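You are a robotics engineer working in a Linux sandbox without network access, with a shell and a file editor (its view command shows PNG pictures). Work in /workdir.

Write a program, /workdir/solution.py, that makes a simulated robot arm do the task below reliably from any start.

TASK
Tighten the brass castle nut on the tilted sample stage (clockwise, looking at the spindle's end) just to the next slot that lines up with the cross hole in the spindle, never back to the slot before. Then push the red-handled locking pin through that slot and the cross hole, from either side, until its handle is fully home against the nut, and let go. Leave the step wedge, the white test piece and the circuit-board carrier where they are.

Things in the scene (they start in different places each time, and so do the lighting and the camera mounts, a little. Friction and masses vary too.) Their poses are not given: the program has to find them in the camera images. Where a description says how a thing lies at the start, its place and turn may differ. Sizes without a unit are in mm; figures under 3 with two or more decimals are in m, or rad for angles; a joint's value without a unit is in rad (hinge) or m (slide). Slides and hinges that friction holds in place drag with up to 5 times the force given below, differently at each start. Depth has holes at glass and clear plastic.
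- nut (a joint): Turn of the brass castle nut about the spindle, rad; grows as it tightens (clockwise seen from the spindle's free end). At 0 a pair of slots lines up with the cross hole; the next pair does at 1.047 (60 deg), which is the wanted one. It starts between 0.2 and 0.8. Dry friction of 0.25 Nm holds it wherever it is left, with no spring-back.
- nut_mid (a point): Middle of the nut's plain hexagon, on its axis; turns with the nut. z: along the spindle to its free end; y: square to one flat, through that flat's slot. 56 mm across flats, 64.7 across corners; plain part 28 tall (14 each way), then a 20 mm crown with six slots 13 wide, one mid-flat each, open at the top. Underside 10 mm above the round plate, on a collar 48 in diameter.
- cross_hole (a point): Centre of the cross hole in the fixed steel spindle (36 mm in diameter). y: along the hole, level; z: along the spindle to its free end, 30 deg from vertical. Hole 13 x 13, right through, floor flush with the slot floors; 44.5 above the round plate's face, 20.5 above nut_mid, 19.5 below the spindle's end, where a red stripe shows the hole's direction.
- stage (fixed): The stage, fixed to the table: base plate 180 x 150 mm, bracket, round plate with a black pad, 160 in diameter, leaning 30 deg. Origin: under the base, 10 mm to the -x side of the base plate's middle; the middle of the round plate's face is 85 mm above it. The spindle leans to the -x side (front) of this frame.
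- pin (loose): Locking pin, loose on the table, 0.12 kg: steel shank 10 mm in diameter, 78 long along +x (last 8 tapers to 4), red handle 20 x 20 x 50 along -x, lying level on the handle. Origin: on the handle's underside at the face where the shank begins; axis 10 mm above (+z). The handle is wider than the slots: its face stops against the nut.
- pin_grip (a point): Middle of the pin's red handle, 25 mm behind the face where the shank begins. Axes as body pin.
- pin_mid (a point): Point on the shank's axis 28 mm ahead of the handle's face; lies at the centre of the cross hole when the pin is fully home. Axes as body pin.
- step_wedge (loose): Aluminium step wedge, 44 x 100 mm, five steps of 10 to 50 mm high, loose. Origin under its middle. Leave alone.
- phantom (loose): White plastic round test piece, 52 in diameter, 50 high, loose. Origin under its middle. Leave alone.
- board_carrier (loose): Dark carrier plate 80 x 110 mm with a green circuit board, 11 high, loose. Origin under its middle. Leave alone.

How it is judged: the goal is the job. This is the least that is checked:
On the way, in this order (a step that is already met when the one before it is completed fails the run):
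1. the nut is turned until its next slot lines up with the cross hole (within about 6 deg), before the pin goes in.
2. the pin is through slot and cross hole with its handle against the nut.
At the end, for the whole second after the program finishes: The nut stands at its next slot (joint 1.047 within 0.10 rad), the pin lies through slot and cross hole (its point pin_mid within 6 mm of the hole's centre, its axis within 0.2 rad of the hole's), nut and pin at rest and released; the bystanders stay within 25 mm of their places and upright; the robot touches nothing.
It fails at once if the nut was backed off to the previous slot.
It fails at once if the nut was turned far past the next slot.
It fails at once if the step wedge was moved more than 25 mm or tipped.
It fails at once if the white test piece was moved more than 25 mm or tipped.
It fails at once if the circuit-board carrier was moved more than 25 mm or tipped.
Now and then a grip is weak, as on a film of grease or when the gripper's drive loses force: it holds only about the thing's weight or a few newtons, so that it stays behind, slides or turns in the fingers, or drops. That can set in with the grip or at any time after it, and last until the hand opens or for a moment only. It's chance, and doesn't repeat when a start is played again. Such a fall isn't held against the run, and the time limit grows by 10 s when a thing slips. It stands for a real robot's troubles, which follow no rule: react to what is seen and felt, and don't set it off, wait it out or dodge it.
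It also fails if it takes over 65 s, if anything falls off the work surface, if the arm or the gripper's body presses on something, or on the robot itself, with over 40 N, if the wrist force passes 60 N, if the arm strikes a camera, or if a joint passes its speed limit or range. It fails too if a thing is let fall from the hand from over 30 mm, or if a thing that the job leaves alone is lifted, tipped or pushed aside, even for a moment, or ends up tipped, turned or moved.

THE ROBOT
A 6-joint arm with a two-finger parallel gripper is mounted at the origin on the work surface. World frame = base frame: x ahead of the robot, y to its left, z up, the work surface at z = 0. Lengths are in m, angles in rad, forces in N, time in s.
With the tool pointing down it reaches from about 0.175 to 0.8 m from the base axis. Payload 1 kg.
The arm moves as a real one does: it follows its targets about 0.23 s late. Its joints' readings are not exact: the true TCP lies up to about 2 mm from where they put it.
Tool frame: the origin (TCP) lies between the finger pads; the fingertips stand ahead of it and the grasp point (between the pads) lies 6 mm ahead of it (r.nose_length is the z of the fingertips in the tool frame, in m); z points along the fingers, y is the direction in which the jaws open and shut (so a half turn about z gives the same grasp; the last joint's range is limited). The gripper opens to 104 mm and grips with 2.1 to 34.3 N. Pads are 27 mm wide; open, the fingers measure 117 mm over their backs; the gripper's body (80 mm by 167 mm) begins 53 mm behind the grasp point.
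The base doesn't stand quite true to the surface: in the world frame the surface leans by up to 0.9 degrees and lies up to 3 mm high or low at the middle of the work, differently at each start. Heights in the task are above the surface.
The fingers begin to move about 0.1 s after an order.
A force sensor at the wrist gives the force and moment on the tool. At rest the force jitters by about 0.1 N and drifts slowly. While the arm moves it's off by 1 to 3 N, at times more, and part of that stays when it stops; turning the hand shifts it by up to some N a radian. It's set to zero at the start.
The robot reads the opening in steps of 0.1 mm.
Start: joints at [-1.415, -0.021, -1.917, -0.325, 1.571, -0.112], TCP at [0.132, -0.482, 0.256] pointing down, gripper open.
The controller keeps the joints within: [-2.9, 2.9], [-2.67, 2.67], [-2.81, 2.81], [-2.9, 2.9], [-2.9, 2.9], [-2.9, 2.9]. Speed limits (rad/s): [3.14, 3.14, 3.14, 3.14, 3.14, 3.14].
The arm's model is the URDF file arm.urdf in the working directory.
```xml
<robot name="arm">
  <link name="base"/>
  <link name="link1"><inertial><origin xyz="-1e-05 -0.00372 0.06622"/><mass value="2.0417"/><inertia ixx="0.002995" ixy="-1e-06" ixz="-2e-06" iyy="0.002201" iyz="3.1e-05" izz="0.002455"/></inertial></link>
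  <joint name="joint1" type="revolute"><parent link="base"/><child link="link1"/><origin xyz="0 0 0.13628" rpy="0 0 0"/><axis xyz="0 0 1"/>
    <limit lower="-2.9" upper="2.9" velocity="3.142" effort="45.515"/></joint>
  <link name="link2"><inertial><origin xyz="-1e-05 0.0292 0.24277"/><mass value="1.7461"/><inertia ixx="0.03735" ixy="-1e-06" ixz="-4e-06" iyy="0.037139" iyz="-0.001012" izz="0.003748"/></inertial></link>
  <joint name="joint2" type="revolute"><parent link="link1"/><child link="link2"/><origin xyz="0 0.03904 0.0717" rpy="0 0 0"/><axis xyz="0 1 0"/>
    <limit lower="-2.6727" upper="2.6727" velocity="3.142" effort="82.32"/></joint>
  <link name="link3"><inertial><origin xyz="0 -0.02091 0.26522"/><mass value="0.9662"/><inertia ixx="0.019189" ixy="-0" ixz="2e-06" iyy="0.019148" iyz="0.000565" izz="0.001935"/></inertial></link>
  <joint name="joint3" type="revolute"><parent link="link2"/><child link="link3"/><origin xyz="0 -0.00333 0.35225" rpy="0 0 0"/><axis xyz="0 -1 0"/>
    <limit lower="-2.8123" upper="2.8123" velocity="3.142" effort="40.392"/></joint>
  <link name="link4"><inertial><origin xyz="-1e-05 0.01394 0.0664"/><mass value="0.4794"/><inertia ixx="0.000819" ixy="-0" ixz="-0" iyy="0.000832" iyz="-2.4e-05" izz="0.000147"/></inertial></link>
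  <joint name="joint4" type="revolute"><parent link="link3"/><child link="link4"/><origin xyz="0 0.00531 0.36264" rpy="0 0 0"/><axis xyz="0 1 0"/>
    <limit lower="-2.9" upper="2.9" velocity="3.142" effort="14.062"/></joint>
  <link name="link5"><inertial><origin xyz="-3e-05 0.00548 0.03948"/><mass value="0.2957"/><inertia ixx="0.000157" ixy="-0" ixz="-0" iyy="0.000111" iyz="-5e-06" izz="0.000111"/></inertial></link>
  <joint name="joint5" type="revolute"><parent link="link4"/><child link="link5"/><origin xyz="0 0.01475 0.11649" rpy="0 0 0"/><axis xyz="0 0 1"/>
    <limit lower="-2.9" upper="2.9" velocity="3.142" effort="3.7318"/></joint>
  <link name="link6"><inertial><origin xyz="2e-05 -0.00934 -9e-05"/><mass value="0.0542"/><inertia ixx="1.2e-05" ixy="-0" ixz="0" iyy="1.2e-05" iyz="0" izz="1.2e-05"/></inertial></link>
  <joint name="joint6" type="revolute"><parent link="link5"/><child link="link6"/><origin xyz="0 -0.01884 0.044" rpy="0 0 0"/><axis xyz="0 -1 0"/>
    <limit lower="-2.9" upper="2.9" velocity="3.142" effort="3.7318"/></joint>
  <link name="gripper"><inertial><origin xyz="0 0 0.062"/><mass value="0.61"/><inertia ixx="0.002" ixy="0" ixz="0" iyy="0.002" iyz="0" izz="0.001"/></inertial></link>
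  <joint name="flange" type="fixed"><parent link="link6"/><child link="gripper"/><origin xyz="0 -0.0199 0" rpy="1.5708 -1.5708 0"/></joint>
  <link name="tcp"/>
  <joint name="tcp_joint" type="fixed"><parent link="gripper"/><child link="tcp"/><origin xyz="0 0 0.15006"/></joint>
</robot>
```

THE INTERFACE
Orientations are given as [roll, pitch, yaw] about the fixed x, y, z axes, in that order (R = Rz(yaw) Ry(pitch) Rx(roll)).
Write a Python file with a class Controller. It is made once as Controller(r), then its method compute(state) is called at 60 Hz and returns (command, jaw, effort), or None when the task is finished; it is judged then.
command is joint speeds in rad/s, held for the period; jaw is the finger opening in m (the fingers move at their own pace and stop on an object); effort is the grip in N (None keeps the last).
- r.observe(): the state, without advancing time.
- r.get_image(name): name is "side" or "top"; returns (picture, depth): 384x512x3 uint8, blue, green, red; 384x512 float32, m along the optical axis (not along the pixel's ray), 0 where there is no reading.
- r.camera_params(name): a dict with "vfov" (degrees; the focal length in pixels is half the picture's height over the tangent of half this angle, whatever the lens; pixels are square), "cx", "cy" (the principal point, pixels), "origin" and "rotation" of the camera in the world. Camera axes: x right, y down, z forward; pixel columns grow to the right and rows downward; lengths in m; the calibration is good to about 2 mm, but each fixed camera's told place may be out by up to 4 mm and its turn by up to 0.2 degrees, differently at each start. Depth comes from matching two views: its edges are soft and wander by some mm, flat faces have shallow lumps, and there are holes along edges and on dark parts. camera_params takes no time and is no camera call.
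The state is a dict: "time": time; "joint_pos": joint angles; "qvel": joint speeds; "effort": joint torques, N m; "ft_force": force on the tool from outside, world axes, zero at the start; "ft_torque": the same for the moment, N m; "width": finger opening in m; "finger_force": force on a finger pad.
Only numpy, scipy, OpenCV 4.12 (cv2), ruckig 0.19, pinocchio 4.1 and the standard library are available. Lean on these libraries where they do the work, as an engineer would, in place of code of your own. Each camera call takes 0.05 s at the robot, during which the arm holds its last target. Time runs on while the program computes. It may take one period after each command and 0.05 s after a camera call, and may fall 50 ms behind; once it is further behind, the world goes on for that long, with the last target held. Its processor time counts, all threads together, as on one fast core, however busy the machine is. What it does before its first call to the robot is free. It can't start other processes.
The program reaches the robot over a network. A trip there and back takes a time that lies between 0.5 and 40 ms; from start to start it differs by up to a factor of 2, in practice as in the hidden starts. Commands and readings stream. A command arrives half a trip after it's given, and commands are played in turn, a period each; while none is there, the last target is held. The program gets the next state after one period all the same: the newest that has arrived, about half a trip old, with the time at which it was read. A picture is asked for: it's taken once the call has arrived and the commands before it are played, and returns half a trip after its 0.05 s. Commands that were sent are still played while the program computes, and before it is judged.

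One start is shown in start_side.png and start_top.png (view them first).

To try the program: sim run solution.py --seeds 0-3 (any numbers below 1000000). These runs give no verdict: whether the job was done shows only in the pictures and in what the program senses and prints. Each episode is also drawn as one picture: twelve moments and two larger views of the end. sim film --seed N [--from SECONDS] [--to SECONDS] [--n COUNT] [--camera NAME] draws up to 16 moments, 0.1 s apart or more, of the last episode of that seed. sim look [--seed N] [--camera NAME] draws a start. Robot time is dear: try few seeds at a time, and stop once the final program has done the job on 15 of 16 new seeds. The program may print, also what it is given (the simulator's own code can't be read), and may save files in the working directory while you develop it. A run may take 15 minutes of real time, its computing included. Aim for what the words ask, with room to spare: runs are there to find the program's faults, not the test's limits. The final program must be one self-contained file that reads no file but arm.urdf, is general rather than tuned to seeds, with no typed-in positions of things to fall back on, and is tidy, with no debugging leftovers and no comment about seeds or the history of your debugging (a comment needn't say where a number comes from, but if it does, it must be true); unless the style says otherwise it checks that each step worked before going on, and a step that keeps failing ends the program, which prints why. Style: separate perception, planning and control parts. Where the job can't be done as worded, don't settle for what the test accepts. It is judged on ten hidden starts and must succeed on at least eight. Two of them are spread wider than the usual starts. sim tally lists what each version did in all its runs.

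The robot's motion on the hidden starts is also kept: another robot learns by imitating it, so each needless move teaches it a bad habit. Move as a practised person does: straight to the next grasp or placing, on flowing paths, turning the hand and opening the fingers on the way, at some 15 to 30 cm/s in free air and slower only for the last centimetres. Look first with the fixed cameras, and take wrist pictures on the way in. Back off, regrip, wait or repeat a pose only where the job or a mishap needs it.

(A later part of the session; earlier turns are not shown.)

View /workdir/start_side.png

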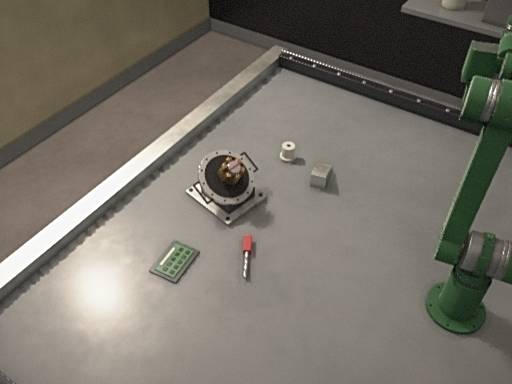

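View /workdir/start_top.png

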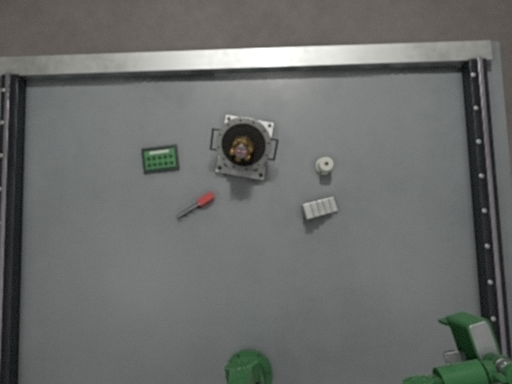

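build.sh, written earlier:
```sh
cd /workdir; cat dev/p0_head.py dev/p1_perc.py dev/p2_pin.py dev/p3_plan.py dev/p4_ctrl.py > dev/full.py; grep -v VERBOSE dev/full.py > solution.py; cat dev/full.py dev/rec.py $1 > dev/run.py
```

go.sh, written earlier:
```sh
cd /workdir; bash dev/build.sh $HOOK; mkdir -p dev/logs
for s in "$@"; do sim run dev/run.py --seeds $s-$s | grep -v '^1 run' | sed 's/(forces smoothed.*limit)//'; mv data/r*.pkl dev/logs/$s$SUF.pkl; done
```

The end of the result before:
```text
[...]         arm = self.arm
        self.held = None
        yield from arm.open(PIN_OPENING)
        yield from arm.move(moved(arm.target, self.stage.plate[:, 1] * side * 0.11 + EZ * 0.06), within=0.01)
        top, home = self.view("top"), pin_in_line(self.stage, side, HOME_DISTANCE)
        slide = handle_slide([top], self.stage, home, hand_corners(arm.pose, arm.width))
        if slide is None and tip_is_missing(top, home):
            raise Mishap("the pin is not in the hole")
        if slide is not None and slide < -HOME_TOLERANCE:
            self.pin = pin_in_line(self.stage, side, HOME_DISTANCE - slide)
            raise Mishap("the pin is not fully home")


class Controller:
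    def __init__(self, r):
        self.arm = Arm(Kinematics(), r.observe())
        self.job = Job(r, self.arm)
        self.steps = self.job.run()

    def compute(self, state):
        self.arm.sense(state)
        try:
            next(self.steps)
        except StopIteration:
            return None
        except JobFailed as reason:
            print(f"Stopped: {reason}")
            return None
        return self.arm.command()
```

```bash
cd /workdir; cat dev/t9.py; cat dev/t10.py; cat dev/go.sh dev/build.sh dev/rec.py dev/faults.py; cat dev/hk.py | tail -30; ls dev dev/logs; sim tally | tail -30
```

```text
import pickle,sys,glob
sys.path[:0]=['.','dev'];import solution as S;from solution import *
np.set_printoptions(precision=2,suppress=True,linewidth=220,floatmode='fixed')
def tens(v,pin,up):
    F=pin.frame(up);G=grid(np.arange(.032,.095,.002),np.arange(-.014,.0141,.002)).reshape(-1,15,2)
    P=pin.centre+G@F[:,:2].T
    a,b=np.gradient(np.log(np.maximum(v.sample(v.grey,P),0)+10));z=((b-1j*a)**2)*~v.hidden(P)
    return z.sum(),abs(z).sum()
for f in sorted(glob.glob('dev/s?.pkl')+glob.glob('dev/logs/1??*')):
    D=pickle.load(open(f,'rb'))
    V=[View(Camera(D[n+'_p']),*D[n][0]) for n in('top','side')] if 'top' in D else [View(Camera(D['params'][x[0]]),*x[3]) for x in D['im'][:2]]
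    st=find_stage(V);p=find_pin(V,st);T=np.array([tens(v,p,st.up) for v in V])
    print(f,np.degrees(np.angle(T[:,0]))/2,abs(T[:,0])/T[:,1].real,T[:,1].real)
import pickle,sys
sys.path[:0]=['.','dev'];from solution import *
np.set_printoptions(precision=1,suppress=True,linewidth=200)
D=pickle.load(open('dev/logs/109f.pkl','rb'));rows=[]
for I in (D['im'][:2],D['im'][-2:]):
    V=[View(Camera(D['params'][x[0]]),*x[3]) for x in I];st=find_stage(V);print(st.centre*1e3,np.degrees(st.yaw),[np.degrees(find_nut_angle([v],st)) for v in V])
    row=[]
    for v,x in zip(V,I):
        u=v.camera.project(st.centre);k=8;im=cv2.warpAffine(x[3][0],np.array([[k,0,400-k*u[0]],[0,k,380-k*u[1]]]),(800,760),flags=cv2.INTER_CUBIC)
        d=lambda P,c:[cv2.circle(im,tuple(((p-u)*k+[400,380]).astype(int)),2,c,-1) for p in v.camera.project(P)]
        d(screw_heads(st),(0,0,255));d(v.camera.origin+pad_edge_rays(v,st,.004),(0,255,0));d(v.camera.origin+screw_rays(v,dark_spots(v),st)[1],(255,0,0));d(stripe_corners(st),(255,0,255));row.append(im)
    rows.append(np.hstack(row))
cv2.imwrite('pics/a.png',np.vstack(rows))
for l in D['log']:
    if 3.55<l['st']['time']<3.9 or 5.1<l['st']['time']<5.2:print(round(l['st']['time'],2),l['st']['width'],l['st']['finger_force'],(l['pose'][:3]-st.centre)@st.plate*1e3,np.degrees(l['pose'][5]),l['force'],l['st']['ft_torque']@st.plate)
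cd /workdir; bash dev/build.sh $HOOK; mkdir -p dev/logs
for s in "$@"; do sim run dev/run.py --seeds $s-$s | grep -v '^1 run' | sed 's/(forces smoothed.*limit)//'; for f in data/r*.pkl; do mv $f dev/logs/$s$SUF.pkl; done; done
cd /workdir; cat dev/p0_head.py dev/p1_perc.py dev/p2_pin.py dev/p3_plan.py dev/p4_ctrl.py > dev/full.py; grep -v VERBOSE dev/full.py > solution.py; cat dev/full.py dev/rec.py $1 > dev/run.py

VERBOSE=1
import pickle, os, time as _t
class _R:
    def __init__(s,r,c): s.r=r;s.c=c
    def __getattr__(s,n): return getattr(s.r,n)
    def get_image(s,n):
        f=s.r.get_image(n);c=s.c
        c.im.append((n,c.tag(),c.arm.pose,f,dict(c.job.cameras[n].__dict__),c.job.stage and dict(c.job.stage.__dict__),c.t,{k:dict(v.__dict__) for k,v in c.loc().items() if type(v).__name__=='Grip'}));return f
_C=Controller
class Controller(_C):
    def __init__(s,r):
        s.im=[];s.log=[];s.t=0;s.params={n:r.camera_params(n) for n in('top','side')};super().__init__(_R(r,s));s.last=''
    def frames(s):
        import sys
        f=sys._getframe();o=[]
        while f and f.f_code.co_name!='compute':o.append(f);f=f.f_back
        return o
    def loc(s):
        d={}
        for f in s.frames()[::-1]: d.update(f.f_locals)
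        return d
    def tag(s):
        g=s.steps;n=[]
        if g.gi_running: return '/'.join(f.f_code.co_name for f in s.frames()[::-1][2:-2] if f.f_code.co_name not in('view','look'))
        while g is not None: n.append(g.gi_code.co_name);g=g.gi_yieldfrom
        return '/'.join(n[2:])
    def compute(s,st):
        s.t=st['time']
        if 'HOOK' in globals(): HOOK(s,st)
        t0=_t.process_time()
        try: out=super().compute(st)
        except Exception:
            import traceback;print(traceback.format_exc());out=None
        a=s.arm;tag=s.tag()
        s.log.append(dict(tag=tag,st=st,target=a.target,pose=a.pose,exp=a.expected,force=a.force,jaw=a.jaw,nut=s.job.nut_angle,cpu=_t.process_time()-t0))
        if out is None or (st['time']>64 and not hasattr(s,'d')):
            s.d=1
            pickle.dump(dict(log=s.log,im=s.im,params=s.params,stage=s.job.stage and s.job.stage.__dict__,shift=s.job.shift),open('/workdir/data/r%d.pkl'%(_t.time()*1e3),'wb'))
        return out
_keep=Job.keep_trying
Job.keep_trying=lambda s,n,st,t:_keep(s,n,st,min(t,3))
Job.keep_trying=_keep
_cmd=Arm.command;S_={'n':{},'last':'','k':0}
def HOOK(c,st):
    tag=c.tag();S_['k']=S_['k']+1 if tag==S_['last'] else 0
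    if tag!=S_['last']:S_['n'][tag]=S_['n'].get(tag,0)+1
    S_['last']=tag;S_['c']=c
def command(a):
    v,j,e=_cmd(a);tag=S_['last'];k=S_['k']
    for f in FAULTS:
        if f.get('on') and f['kind']=='weak':
            if j>0.01:f['on']=0
            else:e=2.1
        if f.get('on') and f['kind']=='drop':
            f['on']-=1;j=.03
        if not f.get('done') and f['kind'] in('weak','drop','shift') and tag.endswith(f['tag']) and k==f['k']:
            f['done']=1;f['on']=14;print('FAULT',f,S_['c'].t)
            if f['kind']=='shift':f['on']=0;S_['sh']=[S_['c'].job.stage.plate@f['d']/10,10]
            break
    if S_.get('sh',[0,0])[1]>0:a.target=moved(a.target,S_['sh'][0]);S_['sh'][1]-=1
    return v,j,e
Arm.command=command
_take=Job.take_pin
def take(s,grip,pin):
    for f in FAULTS:
        if f['kind']=='droop' and not f.get('done'):
            f['done']=1;print('FAULT',f);g=yield from _take(s,table_grip(0,np.radians(f['a']),grip.way),pin)
            s.rest_pose=grip.pose(pin,s.stage.up);s.held=grip;return grip
    return (yield from _take(s,grip,pin))
Job.take_pin=take
    S_['last']=tag;S_['c']=c
def command(a):
    v,j,e=_cmd(a);tag=S_['last'];k=S_['k']
    for f in FAULTS:
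        if f.get('on') and f['kind']=='weak':
            if j>0.01:f['on']=0
            else:e=2.1
        if f.get('on') and f['kind']=='drop':
            f['on']-=1;j=.03
        if not f.get('done') and f['kind'] in('weak','drop','shift') and tag.endswith(f['tag']) and k==f['k']:
            f['done']=1;f['on']=14;print('FAULT',f,S_['c'].t)
            if f['kind']=='shift':f['on']=0;S_['sh']=[S_['c'].job.stage.plate@f['d']/10,10]
            break
    if S_.get('sh',[0,0])[1]>0:a.target=moved(a.target,S_['sh'][0]);S_['sh'][1]-=1
    return v,j,e
Arm.command=command
_take=Job.take_pin
def take(s,grip,pin):
    for f in FAULTS:
        if f['kind']=='droop' and not f.get('done'):
            f['done']=1;print('FAULT',f);g=yield from _take(s,table_grip(0,np.radians(f['a']),grip.way),pin)
            s.rest_pose=grip.pose(pin,s.stage.up);s.held=grip;return grip
    return (yield from _take(s,grip,pin))
Job.take_pin=take
_ins=Job.insert_pin
def ins(s,grip,side):
    if not S_.get('short'):
        S_['short']=1;print('FAULT short');yield from s.arm.move(grip.pose(pin_in_line(s.stage,side,HOME_DISTANCE+.014),s.stage.up),.04,within=.001);return
    yield from _ins(s,grip,side)
Job.insert_pin=ins
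dev:
build.sh
ed.py
exp.pkl
exp1.py
exp_1.pkl
faults.py
fit0.py
full.py
go.sh
grab.py
hk.py
hk_probe.py
ims.py
l1.py
l2.py
lens.py
logs
looks
mc.py
mc2.py
mc3.py
p0_head.py
p1_perc.py
p2_pin.py
p3_plan.py
p4_ctrl.py
pins.py
plane.py
plot.py
rec.py
run.py
s0.pkl
s1.pkl
s100.pkl
s103.pkl
s104.pkl
s107.pkl
s108.pkl
s112.pkl
s113.pkl
s120.pkl
s121.pkl
s122.pkl
s128.pkl
s129.pkl
s2.pkl
s3.pkl
s4.pkl
s5.pkl
s6.pkl
s7.pkl
show.py
t1.py
t10.py
t2.py
t3.py
t4.py
t5.py
t6.py
t7.py
t8.py
t9.py
view.py

dev/logs:
0.pkl
1.pkl
101f.pkl
102f.pkl
109f.pkl
110.pkl
116f.pkl
123f.pkl
127f.pkl
2.pkl
3.pkl
3p.pkl
4.pkl
5f.pkl
6.pkl
7f.pkl
versions 1-5: 26 runs
version 6, dev/run.py: 4 runs, on seeds 0,4,6,110; peak wrist force 22 N, highest fall 0 mm, largest shift of a thing to be left alone 0 mm
version 7, dev/run.py: 3 runs, on seeds 1,4,110; peak wrist force 14 N, highest fall 0 mm, largest shift of a thing to be left alone 0 mm
version 8, dev/run.py: 1 runs, on seeds 5; peak wrist force 10 N, highest fall 38 mm, largest shift of a thing to be left alone 0 mm
version 9, dev/run.py: 1 runs, on seeds 7; peak wrist force 17 N, highest fall 0 mm, largest shift of a thing to be left alone 0 mm
version 10, dev/run.py: 1 runs, on seeds 101; peak wrist force 18 N, highest fall 22 mm, largest shift of a thing to be left alone 0 mm
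version 11, dev/run.py: 1 runs, on seeds 116; peak wrist force 11 N, highest fall 0 mm, largest shift of a thing to be left alone 0 mm
version 12, dev/run.py: 1 runs, on seeds 127; peak wrist force 18 N, highest fall 83 mm, largest shift of a thing to be left alone 0 mm
version 13, dev/run.py: 1 runs, on seeds 127; peak wrist force 19 N, highest fall 73 mm, largest shift of a thing to be left alone 0 mm
version 14, dev/run.py: 1 runs, on seeds 123; peak wrist force 14 N, highest fall 0 mm, largest shift of a thing to be left alone 0 mm
version 15, dev/run.py: 1 runs, on seeds 102; peak wrist force 16 N, highest fall 1 mm, largest shift of a thing to be left alone 0 mm
version 16, solution.py: 4 runs, on seeds 2000-2003; peak wrist force 22 N, highest fall 0 mm, largest shift of a thing to be left alone 0 mm
version 17, dev/run.py: 1 runs, on seeds 109; peak wrist force 23 N, highest fall 0 mm, largest shift of a thing to be left alone 0 mm
The program as it stands hasn't run.
```

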